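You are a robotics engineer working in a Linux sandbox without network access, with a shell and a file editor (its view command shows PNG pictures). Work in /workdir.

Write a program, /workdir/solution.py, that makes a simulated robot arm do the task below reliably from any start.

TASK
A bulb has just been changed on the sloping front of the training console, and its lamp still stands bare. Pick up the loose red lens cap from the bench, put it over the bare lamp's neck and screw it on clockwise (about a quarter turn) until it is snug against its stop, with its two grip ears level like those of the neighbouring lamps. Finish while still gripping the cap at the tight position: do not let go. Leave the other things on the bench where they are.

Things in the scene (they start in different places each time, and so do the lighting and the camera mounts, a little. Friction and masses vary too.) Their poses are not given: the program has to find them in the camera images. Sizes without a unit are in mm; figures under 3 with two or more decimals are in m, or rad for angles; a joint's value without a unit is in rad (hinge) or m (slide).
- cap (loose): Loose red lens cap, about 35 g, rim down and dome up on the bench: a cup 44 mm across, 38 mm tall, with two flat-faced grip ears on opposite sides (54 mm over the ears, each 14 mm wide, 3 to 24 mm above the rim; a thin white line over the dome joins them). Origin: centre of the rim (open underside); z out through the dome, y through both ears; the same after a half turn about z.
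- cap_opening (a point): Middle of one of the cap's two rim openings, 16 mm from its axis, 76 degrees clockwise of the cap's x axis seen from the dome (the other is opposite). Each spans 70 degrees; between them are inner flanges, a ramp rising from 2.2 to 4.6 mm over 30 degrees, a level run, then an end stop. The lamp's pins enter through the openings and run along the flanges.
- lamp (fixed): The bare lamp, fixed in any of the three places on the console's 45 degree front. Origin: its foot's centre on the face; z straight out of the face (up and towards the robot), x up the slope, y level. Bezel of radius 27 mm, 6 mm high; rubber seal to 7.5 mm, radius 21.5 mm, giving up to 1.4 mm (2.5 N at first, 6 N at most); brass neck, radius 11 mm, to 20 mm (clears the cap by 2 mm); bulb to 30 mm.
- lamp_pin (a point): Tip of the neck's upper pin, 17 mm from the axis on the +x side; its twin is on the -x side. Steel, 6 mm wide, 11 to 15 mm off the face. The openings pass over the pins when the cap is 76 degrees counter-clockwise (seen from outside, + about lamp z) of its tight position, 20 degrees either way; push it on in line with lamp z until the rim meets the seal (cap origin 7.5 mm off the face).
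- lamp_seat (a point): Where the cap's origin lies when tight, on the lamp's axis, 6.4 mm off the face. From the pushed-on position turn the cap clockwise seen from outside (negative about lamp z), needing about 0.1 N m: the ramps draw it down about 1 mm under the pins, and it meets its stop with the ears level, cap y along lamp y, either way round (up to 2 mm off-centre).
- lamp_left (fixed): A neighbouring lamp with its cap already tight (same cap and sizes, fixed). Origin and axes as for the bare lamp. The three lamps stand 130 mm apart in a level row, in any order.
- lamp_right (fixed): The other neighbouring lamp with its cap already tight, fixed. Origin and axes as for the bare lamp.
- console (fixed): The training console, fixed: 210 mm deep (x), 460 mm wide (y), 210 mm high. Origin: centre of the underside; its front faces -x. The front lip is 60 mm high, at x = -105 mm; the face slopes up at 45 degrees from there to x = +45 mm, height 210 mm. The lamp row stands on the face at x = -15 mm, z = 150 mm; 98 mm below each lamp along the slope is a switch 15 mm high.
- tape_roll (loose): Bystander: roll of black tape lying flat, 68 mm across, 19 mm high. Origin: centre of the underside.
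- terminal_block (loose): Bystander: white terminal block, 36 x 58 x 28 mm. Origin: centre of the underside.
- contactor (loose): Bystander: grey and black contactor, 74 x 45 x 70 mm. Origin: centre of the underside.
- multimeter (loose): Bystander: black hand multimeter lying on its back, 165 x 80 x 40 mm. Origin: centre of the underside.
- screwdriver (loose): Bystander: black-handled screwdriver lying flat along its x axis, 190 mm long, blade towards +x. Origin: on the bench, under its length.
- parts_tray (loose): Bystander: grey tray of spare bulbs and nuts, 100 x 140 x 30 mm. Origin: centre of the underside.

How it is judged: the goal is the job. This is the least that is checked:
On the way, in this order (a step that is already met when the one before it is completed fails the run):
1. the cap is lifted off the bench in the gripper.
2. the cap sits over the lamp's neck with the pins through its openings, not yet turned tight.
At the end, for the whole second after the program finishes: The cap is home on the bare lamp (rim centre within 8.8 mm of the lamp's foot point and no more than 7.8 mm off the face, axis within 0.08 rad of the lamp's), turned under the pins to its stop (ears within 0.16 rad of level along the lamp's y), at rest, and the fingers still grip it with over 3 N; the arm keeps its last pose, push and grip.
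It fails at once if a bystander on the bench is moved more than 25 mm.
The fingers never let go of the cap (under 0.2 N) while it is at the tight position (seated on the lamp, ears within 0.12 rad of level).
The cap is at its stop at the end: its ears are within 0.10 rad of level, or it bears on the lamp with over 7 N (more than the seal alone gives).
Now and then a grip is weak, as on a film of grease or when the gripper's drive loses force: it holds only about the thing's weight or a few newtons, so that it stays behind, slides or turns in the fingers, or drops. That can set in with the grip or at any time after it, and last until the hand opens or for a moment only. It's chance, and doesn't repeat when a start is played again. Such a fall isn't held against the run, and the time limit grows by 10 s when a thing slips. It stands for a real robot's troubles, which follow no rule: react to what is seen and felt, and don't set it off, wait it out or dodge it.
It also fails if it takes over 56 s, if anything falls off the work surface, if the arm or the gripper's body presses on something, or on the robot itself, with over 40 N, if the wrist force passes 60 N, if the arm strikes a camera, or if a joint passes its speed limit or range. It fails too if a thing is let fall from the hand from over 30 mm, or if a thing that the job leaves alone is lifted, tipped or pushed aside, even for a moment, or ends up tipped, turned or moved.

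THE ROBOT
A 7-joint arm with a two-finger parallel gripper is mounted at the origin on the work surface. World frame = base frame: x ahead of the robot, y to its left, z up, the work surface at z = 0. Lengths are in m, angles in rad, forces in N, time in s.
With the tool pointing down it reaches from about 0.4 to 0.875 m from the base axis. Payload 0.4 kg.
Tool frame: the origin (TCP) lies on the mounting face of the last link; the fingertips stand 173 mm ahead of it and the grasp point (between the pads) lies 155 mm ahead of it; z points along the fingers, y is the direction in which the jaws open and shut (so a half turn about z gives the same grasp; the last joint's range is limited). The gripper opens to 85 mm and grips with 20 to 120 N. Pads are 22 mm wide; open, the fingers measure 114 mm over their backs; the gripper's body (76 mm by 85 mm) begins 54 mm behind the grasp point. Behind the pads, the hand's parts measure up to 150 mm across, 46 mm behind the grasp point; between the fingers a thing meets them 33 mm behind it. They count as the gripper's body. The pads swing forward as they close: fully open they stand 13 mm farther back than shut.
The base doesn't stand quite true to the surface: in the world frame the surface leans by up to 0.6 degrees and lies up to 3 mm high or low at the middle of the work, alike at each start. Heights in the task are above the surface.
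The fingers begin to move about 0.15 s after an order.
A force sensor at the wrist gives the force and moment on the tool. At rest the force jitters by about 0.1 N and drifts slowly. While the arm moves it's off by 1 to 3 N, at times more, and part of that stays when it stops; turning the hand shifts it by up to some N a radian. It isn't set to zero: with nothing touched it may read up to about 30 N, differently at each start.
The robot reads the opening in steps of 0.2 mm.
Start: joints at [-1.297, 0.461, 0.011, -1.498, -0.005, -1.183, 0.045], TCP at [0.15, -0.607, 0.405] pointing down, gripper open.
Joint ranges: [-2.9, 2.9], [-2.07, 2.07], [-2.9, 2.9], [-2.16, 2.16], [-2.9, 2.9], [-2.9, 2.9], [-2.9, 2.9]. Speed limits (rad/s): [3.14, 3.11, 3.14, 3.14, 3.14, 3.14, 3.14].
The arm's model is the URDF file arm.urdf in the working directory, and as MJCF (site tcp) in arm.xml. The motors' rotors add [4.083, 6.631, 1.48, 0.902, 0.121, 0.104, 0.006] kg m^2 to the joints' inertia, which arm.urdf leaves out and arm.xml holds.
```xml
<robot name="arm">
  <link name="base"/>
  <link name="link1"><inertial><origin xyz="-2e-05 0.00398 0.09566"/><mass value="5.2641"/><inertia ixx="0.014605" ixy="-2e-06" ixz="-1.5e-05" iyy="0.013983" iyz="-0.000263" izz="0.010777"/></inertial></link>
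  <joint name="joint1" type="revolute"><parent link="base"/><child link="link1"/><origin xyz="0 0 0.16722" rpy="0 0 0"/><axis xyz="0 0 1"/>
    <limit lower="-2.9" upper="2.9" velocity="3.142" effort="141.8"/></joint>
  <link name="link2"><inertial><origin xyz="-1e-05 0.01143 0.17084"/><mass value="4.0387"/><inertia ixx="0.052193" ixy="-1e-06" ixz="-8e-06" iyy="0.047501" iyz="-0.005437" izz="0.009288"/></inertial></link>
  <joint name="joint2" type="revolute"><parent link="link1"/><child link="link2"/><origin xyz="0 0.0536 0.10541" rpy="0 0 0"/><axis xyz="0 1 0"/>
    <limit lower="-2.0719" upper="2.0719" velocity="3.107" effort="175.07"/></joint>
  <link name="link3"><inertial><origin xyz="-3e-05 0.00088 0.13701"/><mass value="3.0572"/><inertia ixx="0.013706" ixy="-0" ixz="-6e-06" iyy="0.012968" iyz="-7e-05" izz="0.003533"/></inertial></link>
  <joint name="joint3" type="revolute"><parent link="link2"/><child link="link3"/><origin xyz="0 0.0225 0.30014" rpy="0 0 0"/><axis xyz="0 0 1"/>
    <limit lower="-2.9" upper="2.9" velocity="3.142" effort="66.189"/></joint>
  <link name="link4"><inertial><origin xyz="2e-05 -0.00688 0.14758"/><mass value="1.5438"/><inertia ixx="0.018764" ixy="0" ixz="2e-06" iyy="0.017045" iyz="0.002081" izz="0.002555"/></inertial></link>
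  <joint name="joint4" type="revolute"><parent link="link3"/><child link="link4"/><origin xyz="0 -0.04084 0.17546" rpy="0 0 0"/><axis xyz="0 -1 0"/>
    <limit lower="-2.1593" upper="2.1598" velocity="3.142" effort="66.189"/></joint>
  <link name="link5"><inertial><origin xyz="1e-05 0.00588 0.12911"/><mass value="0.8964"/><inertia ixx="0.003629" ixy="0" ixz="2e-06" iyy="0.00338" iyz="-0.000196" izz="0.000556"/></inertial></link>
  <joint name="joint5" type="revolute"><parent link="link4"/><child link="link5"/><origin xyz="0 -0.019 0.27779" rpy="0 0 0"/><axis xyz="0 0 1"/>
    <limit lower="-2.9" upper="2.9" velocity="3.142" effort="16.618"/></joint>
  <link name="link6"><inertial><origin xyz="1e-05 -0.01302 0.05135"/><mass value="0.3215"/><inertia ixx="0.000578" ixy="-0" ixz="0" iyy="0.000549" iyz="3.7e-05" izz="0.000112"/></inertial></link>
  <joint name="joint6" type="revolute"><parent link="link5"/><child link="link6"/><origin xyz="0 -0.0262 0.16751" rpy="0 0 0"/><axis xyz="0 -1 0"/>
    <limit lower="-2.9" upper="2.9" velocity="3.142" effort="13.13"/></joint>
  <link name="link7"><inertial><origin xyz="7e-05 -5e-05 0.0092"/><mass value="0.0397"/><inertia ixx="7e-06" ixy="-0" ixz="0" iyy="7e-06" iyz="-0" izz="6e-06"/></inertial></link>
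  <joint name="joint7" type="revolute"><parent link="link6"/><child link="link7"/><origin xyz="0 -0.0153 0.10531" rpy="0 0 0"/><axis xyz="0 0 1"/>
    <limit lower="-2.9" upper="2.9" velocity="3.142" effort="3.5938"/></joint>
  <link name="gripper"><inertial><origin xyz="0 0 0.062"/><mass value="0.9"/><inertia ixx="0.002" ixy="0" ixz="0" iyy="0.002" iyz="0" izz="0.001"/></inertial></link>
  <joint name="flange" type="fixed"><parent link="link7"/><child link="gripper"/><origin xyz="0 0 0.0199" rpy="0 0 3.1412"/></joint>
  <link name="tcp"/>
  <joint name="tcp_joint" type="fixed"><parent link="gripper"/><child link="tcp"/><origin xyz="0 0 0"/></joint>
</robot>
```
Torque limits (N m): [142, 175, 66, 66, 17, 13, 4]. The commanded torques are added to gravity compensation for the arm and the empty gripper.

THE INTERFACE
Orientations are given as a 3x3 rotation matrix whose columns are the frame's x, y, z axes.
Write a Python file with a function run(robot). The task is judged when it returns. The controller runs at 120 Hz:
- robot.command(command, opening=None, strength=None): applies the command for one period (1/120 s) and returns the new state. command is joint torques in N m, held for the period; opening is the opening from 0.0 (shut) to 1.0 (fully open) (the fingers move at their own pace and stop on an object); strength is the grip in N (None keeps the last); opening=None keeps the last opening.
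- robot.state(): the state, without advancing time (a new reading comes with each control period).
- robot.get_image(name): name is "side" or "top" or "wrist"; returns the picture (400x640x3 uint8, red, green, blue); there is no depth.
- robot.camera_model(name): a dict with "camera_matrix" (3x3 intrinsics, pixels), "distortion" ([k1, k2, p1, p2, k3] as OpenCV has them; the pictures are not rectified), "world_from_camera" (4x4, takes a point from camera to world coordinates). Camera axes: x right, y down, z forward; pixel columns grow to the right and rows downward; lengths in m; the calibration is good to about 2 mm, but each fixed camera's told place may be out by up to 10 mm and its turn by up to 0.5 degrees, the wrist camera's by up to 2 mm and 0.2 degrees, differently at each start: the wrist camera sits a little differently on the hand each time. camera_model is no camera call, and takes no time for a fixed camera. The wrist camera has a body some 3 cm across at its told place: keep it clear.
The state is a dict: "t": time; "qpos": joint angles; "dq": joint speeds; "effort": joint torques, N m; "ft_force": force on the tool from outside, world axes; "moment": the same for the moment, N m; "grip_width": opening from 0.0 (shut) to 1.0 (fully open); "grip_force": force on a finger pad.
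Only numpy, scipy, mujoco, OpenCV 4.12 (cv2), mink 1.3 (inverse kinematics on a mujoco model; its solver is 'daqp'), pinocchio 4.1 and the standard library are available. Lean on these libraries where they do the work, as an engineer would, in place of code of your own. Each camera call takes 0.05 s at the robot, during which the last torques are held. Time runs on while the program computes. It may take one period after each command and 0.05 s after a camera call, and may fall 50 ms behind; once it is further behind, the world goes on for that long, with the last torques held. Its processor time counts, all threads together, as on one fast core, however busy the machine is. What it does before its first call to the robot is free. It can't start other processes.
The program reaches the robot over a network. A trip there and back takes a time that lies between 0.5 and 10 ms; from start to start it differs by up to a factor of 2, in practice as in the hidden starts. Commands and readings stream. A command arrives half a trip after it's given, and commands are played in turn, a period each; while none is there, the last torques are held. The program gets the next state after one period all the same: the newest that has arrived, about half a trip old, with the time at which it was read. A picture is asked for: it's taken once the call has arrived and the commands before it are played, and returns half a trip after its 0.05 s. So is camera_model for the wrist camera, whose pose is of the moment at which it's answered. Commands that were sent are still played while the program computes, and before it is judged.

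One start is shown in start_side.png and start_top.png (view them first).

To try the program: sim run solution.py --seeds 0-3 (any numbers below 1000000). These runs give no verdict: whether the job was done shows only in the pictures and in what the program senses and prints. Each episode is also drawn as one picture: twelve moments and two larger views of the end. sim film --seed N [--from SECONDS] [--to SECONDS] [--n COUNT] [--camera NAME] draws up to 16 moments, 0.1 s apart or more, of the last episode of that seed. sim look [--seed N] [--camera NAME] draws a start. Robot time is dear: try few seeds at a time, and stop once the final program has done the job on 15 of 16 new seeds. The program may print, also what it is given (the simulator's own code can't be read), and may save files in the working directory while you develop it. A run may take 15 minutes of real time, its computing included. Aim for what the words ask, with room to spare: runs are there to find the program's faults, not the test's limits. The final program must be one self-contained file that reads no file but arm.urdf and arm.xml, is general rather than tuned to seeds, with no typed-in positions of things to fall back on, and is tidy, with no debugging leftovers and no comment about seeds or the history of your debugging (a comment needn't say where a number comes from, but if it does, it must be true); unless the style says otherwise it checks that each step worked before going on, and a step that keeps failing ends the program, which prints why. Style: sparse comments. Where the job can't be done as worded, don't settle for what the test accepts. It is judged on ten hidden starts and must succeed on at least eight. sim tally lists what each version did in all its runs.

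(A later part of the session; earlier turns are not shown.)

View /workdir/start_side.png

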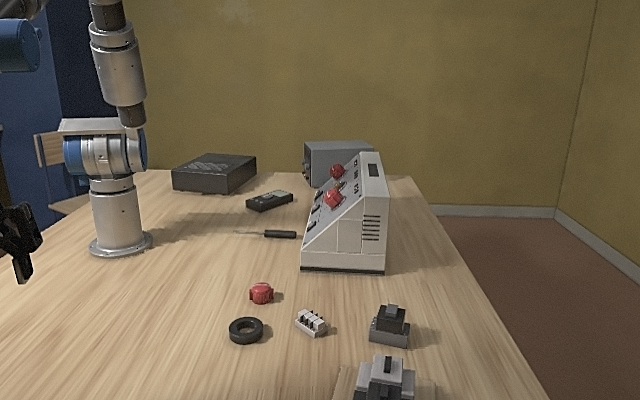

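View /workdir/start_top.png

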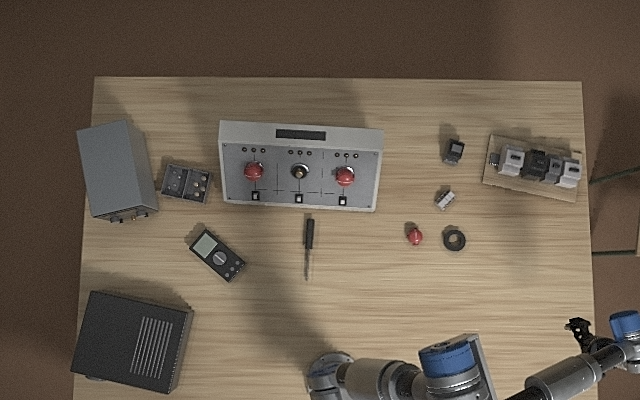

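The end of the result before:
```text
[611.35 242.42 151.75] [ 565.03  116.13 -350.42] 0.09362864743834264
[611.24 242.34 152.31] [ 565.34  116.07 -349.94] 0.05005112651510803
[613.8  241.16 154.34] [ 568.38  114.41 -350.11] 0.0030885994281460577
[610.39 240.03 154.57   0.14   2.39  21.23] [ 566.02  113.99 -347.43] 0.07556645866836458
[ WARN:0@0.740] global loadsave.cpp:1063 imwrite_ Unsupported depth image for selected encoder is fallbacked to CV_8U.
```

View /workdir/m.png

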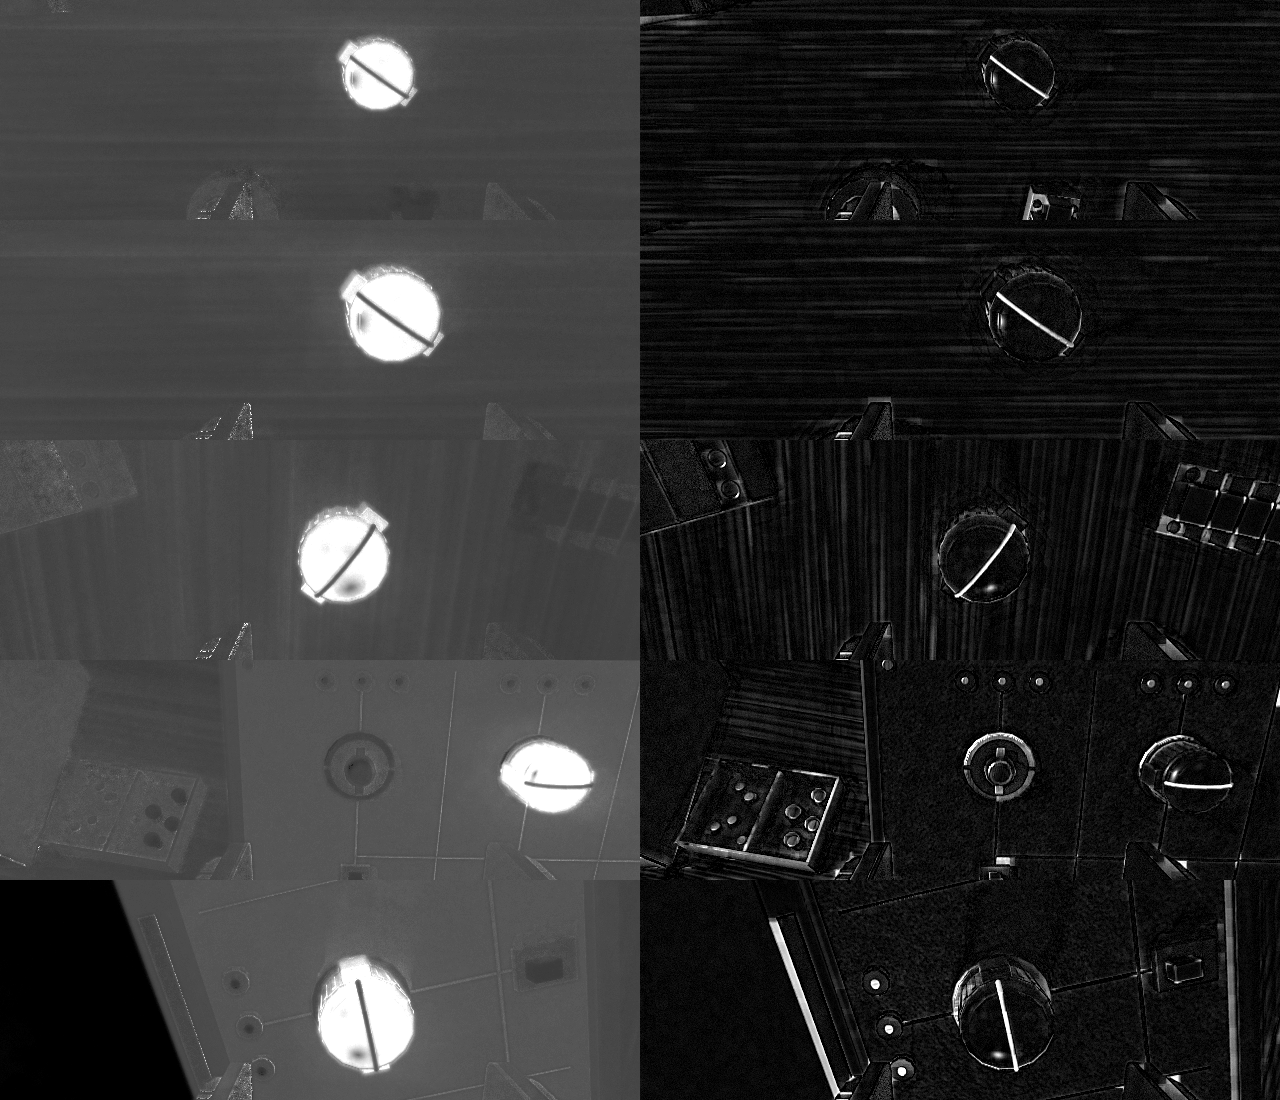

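```bash
cd /workdir; cat > v2.py <<'E'
exec(open('v1.py').read().split("F=[]")[0])
def feat(s,near):
    im=s[1].astype(np.float32);r,g,b=im.transpose(2,0,1)
    red=(r-2*g+b)/(r+g+b+30)
    m=cv2.morphologyEx((red>.13).astype('uint8'),cv2.MORPH_CLOSE,np.ones((7,7)))
    m=cv2.morphologyEx(m,cv2.MORPH_OPEN,np.ones((3,3)))
    n,l,st,ce=cv2.connectedComponentsWithStats(m);k=1+st[1:,4].argmax();m=(l==k).astype('uint8')
    hull=cv2.convexHull(cv2.findNonZero(m))[:,0]
    th=cv2.morphologyEx(g,cv2.MORPH_TOPHAT,np.ones((9,9)))*cv2.erode(m,np.ones((5,5)))
    n,l,st,ce=cv2.connectedComponentsWithStats((th>.45*np.percentile(th[m>0],99)).astype('uint8'));k=1+np.hypot(st[1:,2],st[1:,3]).argmax()
    return hull,np.argwhere(l==k)[:,::-1].astype(float)
a=np.linspace(0,2*np.pi,48,endpoint=False);Dr=np.c_[np.cos(a),np.sin(a)]
def model(g):
    rb,rd,zc,zt,la,lz,lt=g
    P=[np.c_[Dr*rb,0*a+z] for z in (0,.024)]+[np.c_[Dr*rd*np.cos(e),0*a+zc+(zt-zc)*np.sin(e)] for e in np.linspace(0,1.2,6)]
    P.append([[x,y,z] for x in(-.007,.007) for y in(-.027,.027) for z in(.003,.024)])
    y=np.linspace(-.0215,.0215,25);return np.vstack(P),np.c_[0*y,y,lt-lz*(np.abs(y)/.02)**la]
def res(s,f,T,g,off):
    P,Ln=model(g);uv=proj(s,P@T[:3,:3].T+T[:3,3],off);r1=(uv@Dr.T).max(0)-(f[0]@Dr.T).max(0)-.3
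    l=proj(s,Ln@T[:3,:3].T+T[:3,3],off);d=l[-1]-l[0];d/=np.linalg.norm(d);n=np.array([-d[1],d[0]])
    r2=np.interp(f[1]@d,l@d,l@n)-f[1]@n
    return r1,r2
Fs={i:feat(S[i],0) for i in (0,1,2,3,6)}
def un(x):
    T1=pose(rot('z',x[3]),x[:3]);T2=pose(R@rot('z',x[7]),x[4:7]);return T1,T2
def tot(x):
    T1,T2=un(x);o=[]
    g=np.r_[x[10:13],.038,x[13]*100,x[14:16]]
    for i,f in Fs.items():
        r1,r2=res(S[i],f,T1 if i<3 else T2,g,np.r_[x[8:10],0]);o+=[r1,r2*.3]
    o.append((x[4:7]-lampc)*2000)
    return np.concatenate(o)
lampc=np.array([.6104,.2400,.1546])+R@[0,-.13,.0064]
x0=np.r_[.543,-.32,0,-.6,lampc,0,0,.002,.022,.022,.03,.02,.006,.038]
o=least_squares(tot,x0,loss='soft_l1',f_scale=.5,x_scale=1e-3);x=o.x;print(x*1e3,lampc*1e3,np.std(o.fun))
g=np.r_[x[10:13],.038,x[13]*100,x[14:16]];I=[]
for i,f in Fs.items():
    T=un(x)[i>2];r1,r2=res(S[i],f,T,g,np.r_[x[8:10],0]);print(i,r1.round(1),r2.mean())
    oo=least_squares(lambda y:np.concatenate([w*r for w,r in zip((1,.3),res(S[i],f,T@pose(rot('z',y[3]),y[:3]),g,np.r_[x[8:10],0]))]),np.zeros(4),loss='soft_l1',f_scale=.5,x_scale=1e-3);print('single',oo.x*1e3)
E
python v2.py
```

```text
[ 551.93 -331.8    -7.94 -601.59  635.25  111.22  154.01  -22.69    3.93    0.52   23.47   19.49   32.68   32.92    5.53   36.  ] [631.79 111.69 159.13] 0.6570969718392771
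0 [ 3.1  2.7  2.3  1.8  1.1  0.2  0.7  1.   1.2  1.4  1.5  1.2  1.1  0.7  0.9  0.9  0.4  0.5  0.3  0.1  0.4  0.1 -0.1  0.7  1.1  1.   0.8  0.7  0.4
  0.3  0.9  1.2  1.6  1.9  2.2  1.9  1.4  1.   1.2  0.2 -0.4 -0.3  0.3 -0.  -0.2 -0.3  0.2  2. ] 0.1722510031831313
single [-0.6  -1.17 -6.31 -6.76]
1 [ 0.7  0.5  0.4  0.2 -0.1 -0.9 -0.9 -0.6 -0.2  0.1  0.4 -0.9  0.2 -0.4 -0.2  0.  -0.2  0.1  0.2 -0.   0.1 -0.1 -0.   0.9  1.8  1.6  1.4  1.2  0.8
  0.3  1.2  1.7  2.2  2.6  3.   1.6  1.5  0.9 -0.1 -0.6 -1.1 -1.3 -1.2 -1.5 -1.  -0.1  0.1  0.1] 0.1943057287402537
single [-0.3  -0.86 -1.48  1.67]
2 [ 2.   2.3  1.4  1.1  1.5  0.5  0.3  0.8  0.1 -0.1 -0.   0.2  2.6  1.9  1.1  0.3 -0.5 -1.2 -0.7 -0.9 -1.1 -1.3 -1.5 -1.7 -1.4 -2.2 -2.3 -1.3 -0.7
 -0.9 -0.4 -0.   0.3  1.4  1.9  2.9  3.7  3.1  2.4  1.7  1.  -0.  -0.4 -1.1 -0.7 -0.1  0.5  1.1] -0.03327630568982319
single [ 0.    0.75 -0.67 -5.84]
3 [-0.3 -0.8 -0.4  0.5  0.7  0.8  0.2  0.1 -0.3 -0.4  0.2  0.1  0.8  1.   0.9  0.4 -0.7 -0.8  0.8  0.4  0.7  0.7  0.4  0.1 -0.2 -1.9 -1.4 -0.6 -0.2
 -0.2 -0.3 -1.  -1.2 -1.2 -1.1 -0.6  0.4 -1.  -1.9 -2.6 -1.6 -1.1 -1.4 -0.8 -0.2 -0.1 -0.2 -0.3] -0.2738393714087587
single [ 0.89  1.07  1.79 -3.23]
6 [ 0.5 -1.  -1.7 -1.7 -1.9 -1.3 -0.1 -0.1 -0.1 -0.1 -0.7 -0.5  0.3  0.5  0.7  0.8 -0.  -0.5 -0.1 -0.4 -0.4 -0.1  0.1  0.2  1.   0.5  1.1  1.3  1.4
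  0.5  0.5  0.2 -0.2 -1.1 -2.3 -1.7 -1.  -0.8 -0.7 -0.5 -0.4  0.4  0.7  0.1 -0.3 -0.3 -0.3 -0.3] 0.010706576712654249
single [-0.1  -0.22  0.62  4.46]
```

```bash
cd /workdir; cat > base.py <<'E'
"""Pick up the loose lens cap and screw it onto the bare lamp of the console."""
from itertools import permutations

import cv2
import mink
import mujoco
import numpy as np
from scipy.interpolate import CubicSpline
from scipy.ndimage import gaussian_filter1d, map_coordinates
from scipy.optimize import least_squares
from scipy.spatial.transform import Rotation

DT = 1 / 120
DOWN = np.diag([1.0, -1.0, -1.0])

LAMP_HEIGHT = 0.150
LAMP_PITCH = 0.130
SEAL_RADIUS = 0.0215
SEAL_TOP = 0.0075
BEZEL_TOP = 0.006
SEAT = 0.0064
ENTRY_ANGLE = np.radians(76)
CAP_MIDDLE = 0.021

RIM_AHEAD = 0.177
EAR_SPAN = 0.054
MAX_OPENING = 0.085
PRE_GRIP = 0.072 / MAX_OPENING
GRIP = 60.0

# The elbow swings out sideways: this keeps it off its limit and the wrist off its singularity.
BENCH_POSTURE = np.array([0.6, 0.9, -0.9, -1.6, 0.85, -1.1, 0.0])
LAMP_POSTURE = np.array([1.0, 1.1, -1.4, -2.0, 1.9, -0.8, 0.0])
JOINT_FRICTION = np.array([7.0, 12.0, 3.0, 2.8, 0.75, 0.5, 0.14])
JOINT_DAMPING = np.array([4.0, 8.0, 2.0, 1.2, 0.27, 0.19, 0.14])


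class Failed(Exception):
    """A step did not work."""


def rot(axis, angle):
    return Rotation.from_euler(axis, angle).as_matrix()


def pose(R=np.eye(3), p=(0, 0, 0)):
    T = np.eye(4)
    T[:3, :3], T[:3, 3] = R, p
    return T


def shift(x=0.0, y=0.0, z=0.0):
    return pose(p=(x, y, z))


def spin(angle):
    return pose(rot("z", angle))


def apply(T, points):
    return np.asarray(points) @ T[:3, :3].T + T[:3, 3]


def twist(A, B):
    """Angle about A's z axis from A's x axis to B's."""
    x = A[:3, :3].T @ B[:3, 0]
    return np.arctan2(x[1], x[0])


def half_turn_wrap(angle):
    return (angle + np.pi / 2) % np.pi - np.pi / 2


class Arm:
    """Joint servo with friction compensation, inverse kinematics and straight moves."""

    def __init__(self, robot):
        self.model = mujoco.MjModel.from_xml_path("arm.xml")
        self.model.opt.gravity[:] = 0
        self.limit = self.model.jnt_range[:, 1].copy()
        self.model.jnt_range[6] = -9, 9
        self.data = mujoco.MjData(self.model)
        self.config = mink.Configuration(self.model)
        self.reach = mink.FrameTask("tcp", "site", 1.0, 0.3, lm_damping=0.1)
        self.elbow = mink.PostureTask(self.model, [1e-3, 1e-3, 1, 1e-3, 1e-3, 1e-3, 1e-3])
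        self.ik_limits = [mink.ConfigurationLimit(self.model, min_distance_from_limits=0.025)]
        self.robot = robot
        self.state = robot.state()
        self.q = self.state["qpos"].copy()
        self.integral = np.zeros(7)
        self.friction = 0.85 * JOINT_FRICTION
        self.force = self.state["ft_force"].copy()
        self.moment = self.state["moment"].copy()
        self.opening, self.strength = 1.0, GRIP

    def fk(self, q):
        self.data.qpos[:] = q
        mujoco.mj_kinematics(self.model, self.data)
        return pose(self.data.site_xmat[0].reshape(3, 3), self.data.site_xpos[0])

    def tool(self):
        return self.fk(self.state["qpos"])

    def ik(self, T, seed, steps=40):
        self.config.update(seed)
        self.elbow.set_target(seed)
        self.reach.set_target(mink.SE3.from_matrix(T))
        for _ in range(steps):
            dq = mink.solve_ik(self.config, [self.reach, self.elbow], 1.0, "daqp", 1e-6, limits=self.ik_limits)
            self.config.integrate_inplace(dq, 1.0)
            if np.abs(dq).max() < 1e-3:
                break
        return self.config.q.copy()

    def solve(self, T, seed=None):
        seed = (self.q if seed is None else seed).copy()
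        seed[6] += twist(self.fk(seed), T)
        q = self.ik(T, seed)
        if np.abs(self.fk(q) - T)[:3, 2:].max() > 0.002:
            raise Failed(f"the hand cannot reach {T[:3, 3].round(3)}")
        return q

    def step(self, q, v=np.zeros(7), a=np.zeros(7)):
        self.data.qpos[:], self.data.qvel[:] = self.state["qpos"], v
        mujoco.mj_forward(self.model, self.data)
        M = np.zeros((7, 7))
        for row, unit in zip(M, np.eye(7)):
            mujoco.mj_mulM(self.model, self.data, row, unit)
        spring = 400 * (M + np.diag([0, 0, 0, 0, 0.04, 0.04, 0.012])) @ (q - self.state["qpos"])
        sliding = np.tanh(v / 0.004)
        self.integral = np.clip(self.integral + 4 * DT * spring, -1.5 * JOINT_FRICTION - 0.3, 1.5 * JOINT_FRICTION + 0.3)
        torque = (M @ (a + 32 * (v - self.state["dq"])) + spring + self.integral + self.data.qfrc_bias
                  + self.friction * sliding + JOINT_DAMPING * v)
        self.q = q
        self.state = self.robot.command(torque, opening=self.opening, strength=self.strength)
        self.force += 0.3 * (self.state["ft_force"] - self.force)
        self.moment += 0.3 * (self.state["moment"] - self.moment)

    def hold(self, seconds):
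        for _ in range(round(seconds / DT)):
            self.step(self.q)

    def move(self, goal, speed=0.25, stop=None):
        """Take the fingertips along a line to the joint goal; False if stop() ended it early."""
        if np.any(np.abs(goal) > self.limit - 0.02):
            raise Failed("a move would pass a joint's range")
        tip = [0, 0, RIM_AHEAD]
        start, end = apply(self.fk(self.q), tip), apply(self.fk(goal), tip)
        length = np.linalg.norm(end - start)
        knots = np.linspace(0, 1, 3 + int(length / 0.08))
        path = self.q + np.outer(knots, goal - self.q)
        for i in range(1, len(knots) - 1):
            T = self.fk(path[i])
            T[:3, 3] += start + knots[i] * (end - start) - apply(T, tip)
            path[i] = self.ik(T, path[i])
        spline = CubicSpline(knots, path)
        turn = np.abs(spline(knots, 1)).max(0) / [0.8, 0.8, 0.8, 0.8, 1.0, 1.0, 1.3]
        seconds = max(0.4, length / speed, 2.8 * np.sqrt(length), turn.max())
        u = np.linspace(0, 1, round(seconds / DT) + 1)
        q = spline(u**3 * (10 - 15 * u + 6 * u**2))
        v = np.gradient(q, DT, axis=0)
        for point in zip(q, v, np.gradient(v, DT, axis=0)):
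            self.step(*point)
            if stop and stop():
                return False
        return True

    def width(self):
        return self.state["grip_width"] * MAX_OPENING


class View:
    """A picture with its camera; for the wrist camera also the tool's pose."""

    def __init__(self, robot, name, tool=np.eye(4)):
        self.image = robot.get_image(name)
        model = robot.camera_model(name)
        self.K, self.distortion, self.camera = model["camera_matrix"], model["distortion"], model["world_from_camera"]
        self.tool = tool

    def eye(self, offset=(0, 0)):
        """The camera's place, corrected by an offset across the tool."""
        return self.camera[:3, 3] + self.tool[:3, :2] @ offset

    def project(self, points, offset=(0, 0)):
        local = (np.asarray(points) - self.eye(offset)) @ self.camera[:3, :3]
        n = local[..., :2] / local[..., 2:]
        r2 = (n**2).sum(-1, keepdims=True)
        k1, k2 = self.distortion[:2]
        return n * (1 + k1 * r2 + k2 * r2**2) * np.diag(self.K)[:2] + self.K[:2, 2]

    def on_plane(self, pixels, frame, height, offset=(0, 0)):
        """Where the pixels' rays meet z = height in the frame, in its coordinates."""
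        n = cv2.undistortPoints(np.array(pixels, float).reshape(-1, 1, 2), self.K, self.distortion)[:, 0]
        rays = np.c_[n, np.ones(len(n))] @ self.camera[:3, :3].T @ frame[:3, :3]
        eye = (self.eye(offset) - frame[:3, 3]) @ frame[:3, :3]
        return eye + rays * ((height - eye[2]) / rays[:, 2])[:, None]

    def grey(self, points, offset=(0, 0)):
        uv = self.project(points, offset)
        grey = cv2.cvtColor(self.image, cv2.COLOR_RGB2GRAY).astype(np.float32)
        return map_coordinates(grey, [uv[..., 1], uv[..., 0]], order=1, mode="nearest")

    def red(self, close):
        r, g, b = cv2.split(cv2.blur(self.image.astype(np.float32), (3, 3)))
        mask = ((r - 2 * g + b) > 0.12 * (r + g + b + 40)).astype(np.uint8)
        return cv2.morphologyEx(mask, cv2.MORPH_CLOSE, np.ones((close, close), np.uint8))


def plane_grid(frame, xs, ys, z=0.0):
    x, y = np.meshgrid(xs, ys, indexing="ij")
    return apply(frame, np.stack([x, y, np.full_like(x, z)], -1))


def lamp_frame(yaw, p):
    return pose(rot("z", yaw) @ rot("y", -np.pi / 4), p)


def red_spots(view):
    _, _, stats, centres = cv2.connectedComponentsWithStats(view.red(3))
    order = 1 + np.argsort(-stats[1:, cv2.CC_STAT_AREA])[:5]
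    return [centres[i] for i in order if stats[i, cv2.CC_STAT_AREA] > 40]


def survey(top, side):
    """Rough place of the loose cap and frame of the bare lamp, from the fixed cameras."""
    cap_height = LAMP_HEIGHT + (SEAT + CAP_MIDDLE) * np.sqrt(0.5)
    spots = red_spots(top)
    if len(spots) < 3:
        raise Failed("the top camera does not see three red caps")
    high, low = (top.on_plane(spots, np.eye(4), z) for z in (cap_height, CAP_MIDDLE))
    to_red = cv2.distanceTransform(1 - side.red(3), cv2.DIST_L2, 3)

    def miss(p):
        return min(map_coordinates(to_red, side.project([p])[:, ::-1].T, order=0, cval=30)[0], 30)

    def cost(order):
        a, b, c = high[order[0]], high[order[1]], low[order[2]]
        spacing = np.abs(np.linalg.norm(a - b) - LAMP_PITCH * np.array([1, 2])).min()
        return miss(a) + miss(b) + miss(c) + 1000 * spacing + (1000 if a[1] < b[1] else 0)

    left, right, loose = min(permutations(range(len(spots)), 3), key=cost)
    row, middle = high[left] - high[right], (high[left] + high[right]) / 2

    def sharpness(yaw):
        strip = top.grey(plane_grid(pose(rot("z", yaw), middle), np.arange(-0.15, 0.15, 0.001), np.arange(-0.2, 0.2, 0.008)))
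        return np.sum(np.diff(strip.mean(1)) ** 2)

    yaw = max(np.arctan2(-row[0], row[1]) + np.arange(-0.06, 0.061, 0.004), key=sharpness)
    centre = lamp_frame(yaw, middle) @ shift(z=-SEAT - CAP_MIDDLE)
    if np.linalg.norm(row) > 1.5 * LAMP_PITCH:
        return low[loose], centre

    def switch(y):
        span = np.arange(-0.03, 0.031, 0.002)
        return top.grey(plane_grid(centre @ shift(-0.098, y), span, span, 0.008))

    def likeness(y):
        known = switch(np.sign(y) * LAMP_PITCH / 2)[4:-4, 4:-4]
        return cv2.matchTemplate(switch(y), known, cv2.TM_CCOEFF_NORMED).max()

    top.dbg = (likeness(-1.5 * LAMP_PITCH), likeness(1.5 * LAMP_PITCH), yaw - np.arctan2(-row[0], row[1]))
    return low[loose], centre @ shift(y=max((-1.5 * LAMP_PITCH, 1.5 * LAMP_PITCH), key=likeness))
E
cat > rec.py <<'E'

class Rec:
    def __init__(s,r): s.r=r;s.log=[];s.shots=[];s.last=None
    def state(s): s.last=s.r.state();return s.last
    def command(s,c,opening=None,strength=None):
        x=s.last=s.r.command(c,opening=opening,strength=strength)
        import sys;a=sys._getframe(1).f_locals
        s.log.append(np.r_[x['t'],a.get('q',np.zeros(7)),x['qpos'],x['dq'],c,x['ft_force'],x['moment'],x['grip_width'],x['grip_force'],opening]);return x
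    def get_image(s,n): s.im=s.r.get_image(n);return s.im
    def camera_model(s,n):
        c=s.r.camera_model(n);s.shots.append((n,s.im,c,s.last));return c
    def save(s):
        import pickle,os
        k=len([f for f in os.listdir('d') if f.startswith('r_')]);pickle.dump((s.shots,np.array(s.log)),open(f'd/r_{k}.pkl','wb'));print('saved',k)
E
cat > p3.py <<'E'
np.set_printoptions(precision=4,suppress=True,linewidth=150)
def run(robot):
  robot=Rec(robot)
  try:
    A=Arm(robot)
    top=View(robot,'top');cap,L=survey(top,View(robot,'side'));print(cap,L,getattr(top,'dbg',0))
    def shot():
        A.hold(.35);print(A.state['t'],(A.q-A.state['qpos'])*1e3);return View(robot,'wrist',A.tool())
    seed=BENCH_POSTURE.copy();seed[0]+=np.arctan2(cap[1],cap[0])
    for x,y,z,a in [(-.02,0,.11,0),(-.02,.07,.07,0),(-.02,-.07,.07,0),(-.06,0,.06,0),(0,0,.05,0),(0,0,.05,1.5),(0,0,.05,3.0),(-.02,.06,.07,3.0)]:
        A.move(A.solve(pose(DOWN,[*cap[:2],z+.177])@spin(a)@shift(x,y),seed));seed=None;shot()
    A.move(A.solve(pose(DOWN,[*cap[:2],.22+.177])))
    seed=LAMP_POSTURE
    for x,y,z,a in [(-.035,0,.08,0),(-.035,.06,.06,0),(-.035,-.06,.06,0),(-.04,0,.05,1.5),(-.04,0,.05,3)]:
        A.move(A.solve(L@pose(DOWN,[0,0,z+.177])@spin(a)@shift(x,y),seed));seed=None;shot()
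  finally: robot.save()
E
cat base.py rec.py p3.py > p3r.py; sim run p3r.py --seeds 6
```

```text
seed 6: ran (23.63 s, 0.06 s of it while the program computed)
  peaks (forces smoothed over 0.04 s; joint_speed as a share of its limit): {'wrist_N': 0.79, 'joint_speed': 0.78}
  printed:
    [ 0.5712 -0.3327  0.021 ] [[ 0.7064  0.0433 -0.7064  0.6316]
     [-0.0306  0.9991  0.0306 -0.0728]
     [ 0.7071  0.      0.7071  0.15  ]
     [ 0.      0.      0.      1.    ]] (np.float32(0.9253212), np.float32(0.18171835), np.float64(0.004000000000000059))
    2.525 [-0.0132  0.0294  0.1199  0.1104  0.1288  0.4667 -0.7986]
    3.7417 [-0.3782  0.2287  0.0827  0.2265  0.0306 -1.6019 -0.2384]
    5.2167 [ 0.2947 -0.1136  0.1102 -0.1372 -0.3719  0.1049  0.4825]
    6.4333 [-0.4248  0.2648  0.0906  1.4313  0.0491  0.0674 -0.691 ]
    7.5417 [ 0.2184  0.1946  0.0729  0.3262  0.1538 -0.1784  0.8657]
    9.1167 [ 0.2329  0.1756  0.0638  0.3264  0.1571 -0.1857  2.8064]
    10.6917 [ 0.1983  0.1708  0.0658  0.3379  0.1746 -0.2194  2.8016]
    11.8417 [ 0.322  -0.3476  0.0804 -0.5995 -0.4727  1.0285  0.1528]
    16.525 [ 0.0879  0.119   0.0173 -0.013   0.1952  0.0941 -0.5511]
    17.65 [-0.6691  0.2818 -0.056   0.2363  0.0555 -0.4619 -0.2203]
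    19.0417 [ 0.3795  1.0543 -0.0474 -0.2423 -0.4979  0.122   0.7125]
    20.65 [-0.1243 -0.5238 -0.0831  0.1335 -0.2027 -0.3585  2.763 ]
    22.2667 [-0.1059 -0.2982 -0.0934  0.1161 -0.1709 -0.2597  2.7095]
    saved 0
seed 6 drawn, picture: /workdir/pics/film_3_6.png
1 run
```

```bash
cd /workdir; cat > off.py <<'E'
import pickle,time,sys
np.set_printoptions(precision=2,suppress=True,linewidth=170)
class Fake:
    def __init__(s,sh): s.sh=sh
    def get_image(s,n): return s.sh[1]
    def camera_model(s,n): return s.sh[2]
    def state(s): return s.sh[3]
def load(k):
    S,L=pickle.load(open(f'd/r_{k}.pkl','rb'));A=Arm(Fake([s for s in S if s[3]][0]))
    return [View(Fake(s),s[0],A.fk(s[3]['qpos']) if s[0]=='wrist' else np.eye(4)) for s in S],L
E
cat > v3.py <<'E'
exec(open('base.py').read());exec(open('off.py').read())
V,Lg=load(0);cap,L=survey(V[0],V[1])
def white_line(view, near):
    _, labels, stats, centres = cv2.connectedComponentsWithStats(view.red(9))
    blobs = [i for i in range(1, len(stats)) if stats[i, cv2.CC_STAT_AREA] > 800]
    blob = min(blobs, key=lambda i: np.linalg.norm(centres[i] - near))
    x, y, w, h = stats[blob, :4]
    x, y = max(x - 8, 0), max(y - 8, 0)
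    crop = np.s_[y:y + h + 16, x:x + w + 16]
    inside = cv2.dilate((labels[crop] == blob).astype(np.uint8), np.ones((3, 3)))
    ridge = cv2.morphologyEx(np.log(view.image[crop][..., 1].astype(np.float32) + 10), cv2.MORPH_TOPHAT, np.ones((9, 9))) * inside
    level = 0.55 * np.sort(ridge, axis=None)[-int(w + h) // 2]
    ridge = cv2.resize(ridge, None, fx=3, fy=3)
    mask = cv2.morphologyEx((ridge > level).astype(np.uint8), cv2.MORPH_OPEN, np.ones((3, 3)))
    _, labels, stats, _ = cv2.connectedComponentsWithStats(mask)
    line = 1 + np.argmax(stats[1:, cv2.CC_STAT_AREA])
    view.dbg=np.dstack([ridge*200,ridge*200,(labels==line)*255])
    return (np.argwhere(labels == line)[:, ::-1] - 1) / 3 + [x, y]
W=V[2:10];P=[white_line(v,v.project(cap)) for v in W]
cv2.imwrite('m.png',np.vstack([np.hstack([cv2.resize(v.dbg,(400,400)) for v in W[i:i+4]]) for i in (0,4)]).clip(0,255).astype('uint8'))
def feats(px):
    c=px.mean(0);d=np.linalg.svd(px-c,full_matrices=False)[2][0];n=np.array([-d[1],d[0]]);s,t=(px-c)@d,(px-c)@n
    co=np.polyfit(s,t,2);ss=np.linspace(s.min(),s.max(),3);return c+np.outer(ss,d)+np.outer(np.polyval(co,ss),n)
F=[feats(p) for p in P]
def res(x,g,idx):
    T=pose(rot('z',x[3]),x[:3]);o=[]
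    for i in idx:
        uv=W[i].project(apply(T,[[0,-g[0],g[1]],[0,0,.038],[0,g[0],g[1]]]),x[4:6]);f=F[i]
        if (f[2]-f[0])@(uv[2]-uv[0])<0:f=f[::-1]
        d=f[2]-f[0];d/=np.linalg.norm(d);n=[-d[1],d[0]];e=uv-f
        o+=[e@n,e[::2]@d]
    return np.concatenate(o)
e=W[0].on_plane(F[0],np.eye(4),.035);d=e[2]-e[0]
o=least_squares(lambda x:res(x,x[6:],range(8)),np.r_[e[1,:2],0,np.arctan2(-d[0],d[1]),0,0,.022,.032],x_scale=1e-3);print(o.x*1e3);print(o.fun.reshape(8,-1))
for idx in [(0,5),(0,6),(4,5),(4,6),(0,4,5)]:
    print(idx,least_squares(lambda x:np.r_[res(x,o.x[6:],idx),x[4:6]*100],o.x[:6],x_scale=1e-3).x*1e3)
for i in range(8): print(least_squares(lambda x:res(np.r_[x,o.x[4:6]],o.x[6:],[i]),o.x[:4],x_scale=1e-3).x*1e3)
# lamp
def seal_edge(view, lamp, offset, band):
    angles = np.linspace(0, 2 * np.pi, 72, endpoint=False)
    out = np.c_[np.cos(angles), np.sin(angles), np.zeros_like(angles)]
    facing = out @ apply(np.linalg.inv(lamp), view.eye(offset)) > SEAL_RADIUS
    heights = np.where(facing, BEZEL_TOP, SEAL_TOP)
    radii = SEAL_RADIUS + np.arange(-band, band, 0.0001)
    points = apply(lamp, out[:, None] * radii[:, None] + heights[:, None, None] * [0, 0, 1])
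    rise = gaussian_filter1d(view.grey(points, offset), 3, axis=1, order=1)
    return view.project(points[np.arange(len(angles)), rise.argmax(1)], offset), heights
Q=V[10:];FF=[]
for v in Q:
    xs=np.arange(-.07,.0701,.001);g=np.log(v.grey(plane_grid(L,xs,xs,SEAL_TOP))+10)
    t=np.arange(-26,27);r=np.hypot(*np.meshgrid(t,t));
    sc=cv2.matchTemplate(g,((r<13)|(r>21)).astype(np.float32),cv2.TM_CCOEFF_NORMED,mask=(r<=26).astype(np.float32));i,j=np.unravel_index(sc.argmax(),sc.shape)
    l=L@shift(xs[i+26],xs[j+26]);print('coarse',sc.max(),xs[i+26],xs[j+26],end=' ')
    for band in (.004,.0025,.002):
        px,h=seal_edge(v,l,o.x[4:6],band)
        def f(p,off=o.x[4:6],rad=SEAL_RADIUS,v=v,px=px,h=h): return (np.hypot(*v.on_plane(px,pose(L[:3,:3],p),h,off)[:,:2].T)-rad)*1e3
        oo=least_squares(f,l[:3,3],loss='cauchy',f_scale=.2,x_scale=1e-3);l=pose(L[:3,:3],oo.x)
    print(oo.x@L[:3,:3]*1e3,np.mean(np.abs(oo.fun)<.3));FF.append(f)
oo=least_squares(lambda x:np.concatenate([f(x[:3],x[3:5],x[5]) for f in FF]),np.r_[l[:3,3],0,0,.0215],loss='cauchy',f_scale=.2,x_scale=1e-3);print(oo.x*1e3,oo.x[:3]@L[:3,:3]*1e3,np.median(np.abs(oo.fun)))
E
python v3.py
```

View /workdir/m.png

```text
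[ 571.03 -327.41    4.41 1323.35   -1.76   -0.38   21.08   31.43]
[[-0.11 -0.18 -1.13 -1.31 -5.33]
 [ 2.68  1.22 -0.04 -0.65 -4.87]
 [-3.38 -0.46  7.78 -1.75 30.38]
 [-0.28 -0.24 -1.55 -3.15 -8.22]
 [-0.95 -0.17 -0.56  0.6  -3.69]
 [ 1.05 -1.9  -2.31  2.88 -2.31]
 [ 1.17  0.55  0.87  2.37 -3.24]
 [ 0.16 -0.11 -1.59  2.37 -2.7 ]]
(0, 5) [ 569.13 -329.36   14.   1294.2    -4.06    2.85]
(0, 6) [ 568.98 -327.77   14.27 1315.76   -4.27    1.27]
(4, 5) [ 570.76 -327.72   12.47 1307.66   -4.86    0.97]
(4, 6) [ 570.54 -327.67   12.81 1323.36   -5.21    0.93]
(0, 4, 5) [ 570.34 -328.01    9.28 1307.95   -3.1     1.1 ]
[ 572.08 -325.98   16.91 1309.  ]
[ 572.22 -330.7    13.99 1293.9 ]
[ 552.66 -379.26 -102.57 1454.51]
[ 569.37 -325.88   13.58 1310.27]
[ 573.7  -326.41   12.13 1327.18]
[ 572.43 -331.12   13.37 1284.92]
[ 567.01 -329.61   13.55 1319.61]
[ 567.97 -325.47   14.66 1304.11]
coarse 0.62340283 -0.0009999999999999454 0.003000000000000058 [ 552.65  -40.76 -339.24] 0.9861111111111112
coarse 0.66634214 -0.0019999999999999463 0.006000000000000061 [ 552.64  -40.5  -338.85] 0.9861111111111112
coarse 0.5140219 -0.0009999999999999454 0.0010000000000000564 [ 552.57  -41.44 -340.15] 1.0
coarse 0.6395461 -0.0009999999999999454 0.00500000000000006 [ 555.05  -39.42 -338.79] 0.9722222222222222
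coarse 0.6406401 0.0020000000000000573 0.004000000000000059 [ 556.54  -41.6  -338.62] 0.9861111111111112
[628.85 -68.62 153.11   0.01   0.25  21.39] [ 554.61  -41.32 -338.09] 0.0764918892127691
```

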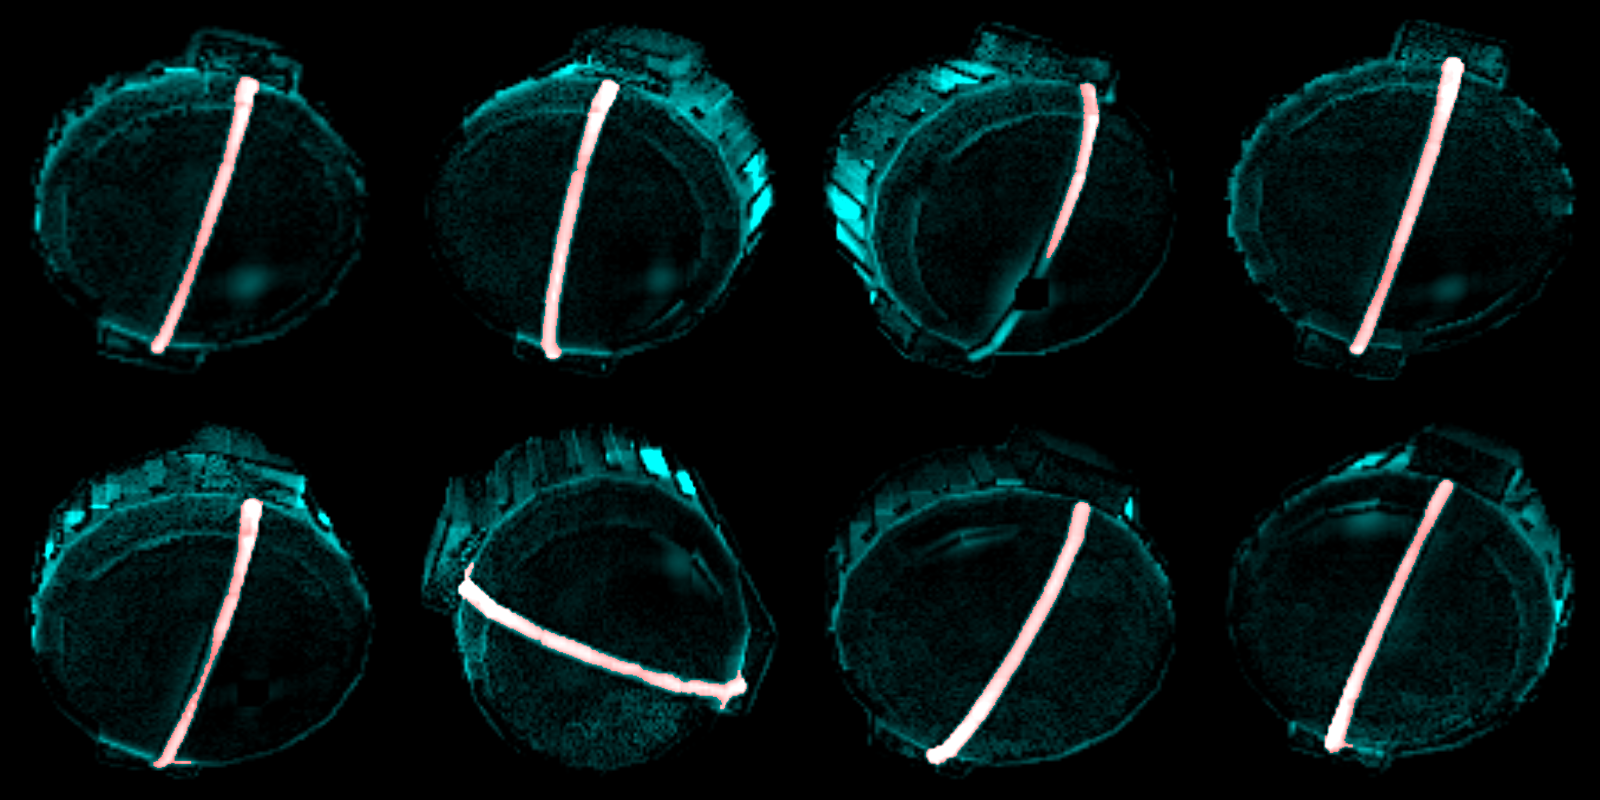

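```bash
cd /workdir; cat > v4.py <<'E'
exec(open('base.py').read());exec(open('off.py').read())
V,Lg=load(0);cap,L=survey(V[0],V[1]);W=V[2:10]
A_=np.linspace(0,2*np.pi,36,endpoint=False);RING=np.c_[np.cos(A_),np.sin(A_)]
def shape(g):
    rb,zb,rd,zc,lt,lz=g
    P=[np.c_[RING*rb,0*A_+z] for z in (zb,.024)]+[np.c_[RING*rd*np.cos(e),0*A_+zc+(.038-zc)*np.sin(e)] for e in (0,.4,.8)]
    P.append([[x,y,z] for x in(-.007,.007) for y in(-.027,.027) for z in(.003,.024)])
    y=np.linspace(-.018,.018,19);return np.vstack(P),np.c_[0*y,y,lt-lz*(y/.018)**2]
def blob(view,near):
    _, labels, stats, centres = cv2.connectedComponentsWithStats(view.red(9))
    blobs = [i for i in range(1, len(stats)) if stats[i, cv2.CC_STAT_AREA] > 800]
    b = min(blobs, key=lambda i: np.linalg.norm(centres[i] - near))
    return cv2.convexHull(cv2.findNonZero((labels==b).astype('uint8')))[:,0],centres[b]
def ridge(view): return cv2.GaussianBlur(cv2.morphologyEx(np.log(view.image[..., 1].astype(np.float32) + 10), cv2.MORPH_TOPHAT, np.ones((9, 9))),(0,0),1.2)
g=np.array([.0225,0,.022,.030,.0385,.005])
H=[blob(v,v.project(cap))[0] for v in W];RI=[ridge(v) for v in W]
x=np.r_[.571,-.3274,.004,1.31,0,0,g]
def res(x,idx,LP):
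    T=pose(rot('z',x[3]),x[:3]);P,Ln=shape(x[6:]);o=[]
    for i in idx:
        uv=W[i].project(apply(T,P),x[4:6]);o.append(.5*((uv@RING.T).max(0)-(H[i]@RING.T).max(0)))
        uv=W[i].project(apply(T,Ln),x[4:6]);d=uv[-1]-uv[0];d/=np.linalg.norm(d);o.append((uv-LP[i])@[-d[1],d[0]])
    return np.concatenate(o)
for it in range(3):
    T=pose(rot('z',x[3]),x[:3]);P,Ln=shape(x[6:]);LP=[]
    for v,r in zip(W,RI):
        uv=v.project(apply(T,Ln[:,None]+np.arange(-.004,.004,.0001)[:,None]*[1,0,0]),x[4:6]);k=map_coordinates(r,[uv[...,1],uv[...,0]],order=3).argmax(1);LP.append(uv[np.arange(19),k])
    o=least_squares(res,x,args=(range(8),LP),loss='soft_l1',f_scale=.5,x_scale=1e-3);x=o.x;print(x*1e3)
np.set_printoptions(precision=1,linewidth=300);print(o.fun.reshape(8,-1)[:,:36]*2);print(o.fun.reshape(8,-1)[:,36:]);np.set_printoptions(precision=2)
for idx in [(0,5),(0,6),(4,5),(4,6),(0,4,5),(0,1,6),(0,2,5)]:
    print(idx,least_squares(lambda y:np.r_[res(np.r_[y,x[6:]],idx,LP),y[4:6]*100],x[:6],x_scale=1e-3,loss='soft_l1',f_scale=.5).x*1e3)
for i in range(8): print(least_squares(lambda y:res(np.r_[y,x[4:]],[i],LP),x[:4],x_scale=1e-3,loss='soft_l1',f_scale=.5).x*1e3)
I=[]
for v,h in zip(W,H):
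    im=cv2.resize(v.image[...,::-1],None,fx=3,fy=3);cv2.polylines(im,[h*3+1],1,(0,255,0));c=(v.project(x[:3]+[0,0,.02])*3).astype(int)
    I.append(cv2.getRectSubPix(im,(450,450),tuple(c*1.)))
cv2.imwrite('m.png',np.vstack([np.hstack(I[:4]),np.hstack(I[4:])]))
E
python v4.py
```

View /workdir/m.png

```text
[ 570.2  -327.33   -0.43 1302.44    0.21    0.21   22.6     6.93   21.22   31.5    40.75    4.04]
[ 570.2  -327.32   -0.41 1302.23    0.2     0.2    22.6     6.83   21.22   31.49   40.73    3.82]
[ 570.2  -327.32   -0.41 1302.23    0.21    0.2    22.6     6.83   21.21   31.49   40.73    3.82]
[[ 0.5  0.1  0.1  0.6  0.1  0.3  0.1  1.3  1.1  1.   0.2  0.6  1.   1.2  1.3  1.4 -0.6 -0.4  0.8 -0.3  0.4 -0.2  0.2  0.3  3.4  3.5  3.4  3.3  2.6  2.7  2.6  2.5  2.2  2.4  0.4  0.4]
 [ 1.6  0.8  1.1  0.4  0.   0.1  1.6  1.3  0.9  0.5 -0.4 -0.6 -0.   0.3 -0.8 -0.6 -0.6 -0.4 -0.1 -0.5  0.  -0.5 -1.5 -1.   0.2  1.   2.6  3.2  2.9  3.7  4.9  5.4  5.7  4.6  0.8  1.4]
 [ 0.4  0.1  0.2  0.3  0.4  0.5  0.7  1.3  1.3  1.1  0.8  1.   1.9  2.2  2.   3.1  1.4  0.   0.3 -1.2 -1.6 -1.7 -2.1 -2.   2.2  2.4  2.   1.6  0.6  0.1  0.9  1.1  1.3  1.5 -0.3  0.2]
 [ 0.9  0.4  0.4  0.9  0.5  0.7  2.1  2.2  2.1  1.9  0.7  0.7  1.2  1.5  1.7  1.6 -0.1 -0.2  0.3 -0.9 -0.7 -1.3 -1.3 -1.2  0.9  0.8  0.7  0.6 -0.  -0.1  0.7  1.4  1.8  1.9  0.4  0.5]
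 [-0.4  0.5  0.2  0.8  0.6  0.5  0.3  0.8  1.   0.8  0.1 -0.1  0.3  0.7  1.   0.1 -0.3 -0.1 -0.4 -0.7 -0.8 -0.8 -0.9 -1.4  3.   3.3  3.1  2.9  2.4  3.2  5.3  6.   4.4  2.5  0.5  0.4]
 [ 1.1  0.3 -0.5 -0.5 -0.2  0.   0.1  0.   0.3  0.5  0.2  0.3  0.2  0.2  0.4  0.9  1.5  1.7  1.9  1.6  1.9  2.9  3.7  4.3  4.6  2.6  0.3  0.6  0.2  0.3  0.5  0.7  0.4  0.   1.5  1.3]
 [-0.2 -1.  -0.8 -1.3 -1.  -1.1 -1.  -1.3 -0.7 -0.6 -0.7 -0.8 -0.2  0.7  1.5  2.1  2.2  0.7  1.4  0.8  0.6  0.6  0.7  0.3  0.3  4.5  4.4  4.1  3.4  2.5  2.9  3.   1.   0.5  0.5 -1. ]
 [ 0.9  0.1 -0.3 -0.  -0.5 -0.7 -0.2  0.4  0.1 -0.2 -0.4 -1.2 -0.6 -0.1  0.4  0.6  0.  -0.3  0.1 -0.4 -0.7 -0.4 -0.2 -0.1  0.5  3.6  4.3  4.9  4.2  3.4  3.4  4.6  5.3  5.7  3.4  0.4]]
[[-0.2  0.   0.   0.   0.2  0.   0.   0.   0.   0.   0.   0.   0.   0.   0.   0.   0.   0.  -0.2]
 [ 0.   0.   0.  -0.2 -0.2 -0.2  0.   0.   0.   0.   0.   0.2  0.2  0.   0.   0.   0.   0.   0. ]
 [ 0.2  0.2  0.2  0.4  0.4  0.2  0.   0.   0.   0.   0.   0.2 -4.6 -4.6 -4.6  0.  -0.2 -0.2  0. ]
 [-0.2 -0.2 -0.2 -0.2  0.   0.   0.   0.   0.   0.   0.   0.   0.   0.   0.   0.  -0.2  0.   0. ]
 [ 0.   0.2  0.2  0.5  0.5  0.2  0.2  0.2  0.5  0.2  0.2  0.2  0.2  0.2  0.2  0.2  0.2  0.2  0.2]
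 [ 0.6  0.8  0.6  0.4  0.4  0.6  0.9  0.9  0.9  0.9  0.9  1.1  0.6  0.4  0.2  0.2  0.8  0.8  0.6]
 [-0.  -0.4 -0.4 -0.7 -0.7 -0.4 -0.4 -0.4 -0.2 -0.4 -0.5 -0.5 -0.5 -0.5 -0.7 -0.5 -0.5 -0.2 -0.2]
 [ 0.4  0.2  0.4  0.4  0.4  0.6  0.6  0.4  0.4  0.4  0.4  0.4  0.4  0.4  0.4  0.4  0.4  0.4  0.2]]
(0, 5) [ 569.94 -326.68   -4.49 1302.08    1.43   -0.51]
(0, 6) [ 570.6  -327.05   -3.98 1302.      1.96   -0.11]
(4, 5) [ 569.56 -327.28   -3.94 1301.81    1.73   -0.03]
(4, 6) [ 570.19 -327.17   -3.53 1301.84    2.17   -0.11]
(0, 4, 5) [ 569.64 -327.16   -3.24 1302.05    1.27   -0.03]
(0, 1, 6) [ 570.23 -327.15   -0.8  1303.39    0.87    0.28]
(0, 2, 5) [ 569.97 -327.12   -1.   1298.91    0.17   -0.11]
[ 567.99 -327.56   -7.54 1301.11]
[ 568.31 -325.69   -4.6  1305.08]
[ 569.45 -328.78   -3.55 1293.77]
[ 570.24 -327.49   -2.88 1304.69]
[ 567.86 -327.54   -4.33 1301.48]
[ 569.27 -325.92   -3.64 1302.11]
[ 571.72 -326.75   -2.67 1302.43]
[ 572.72 -328.63   -5.35 1302.31]
```

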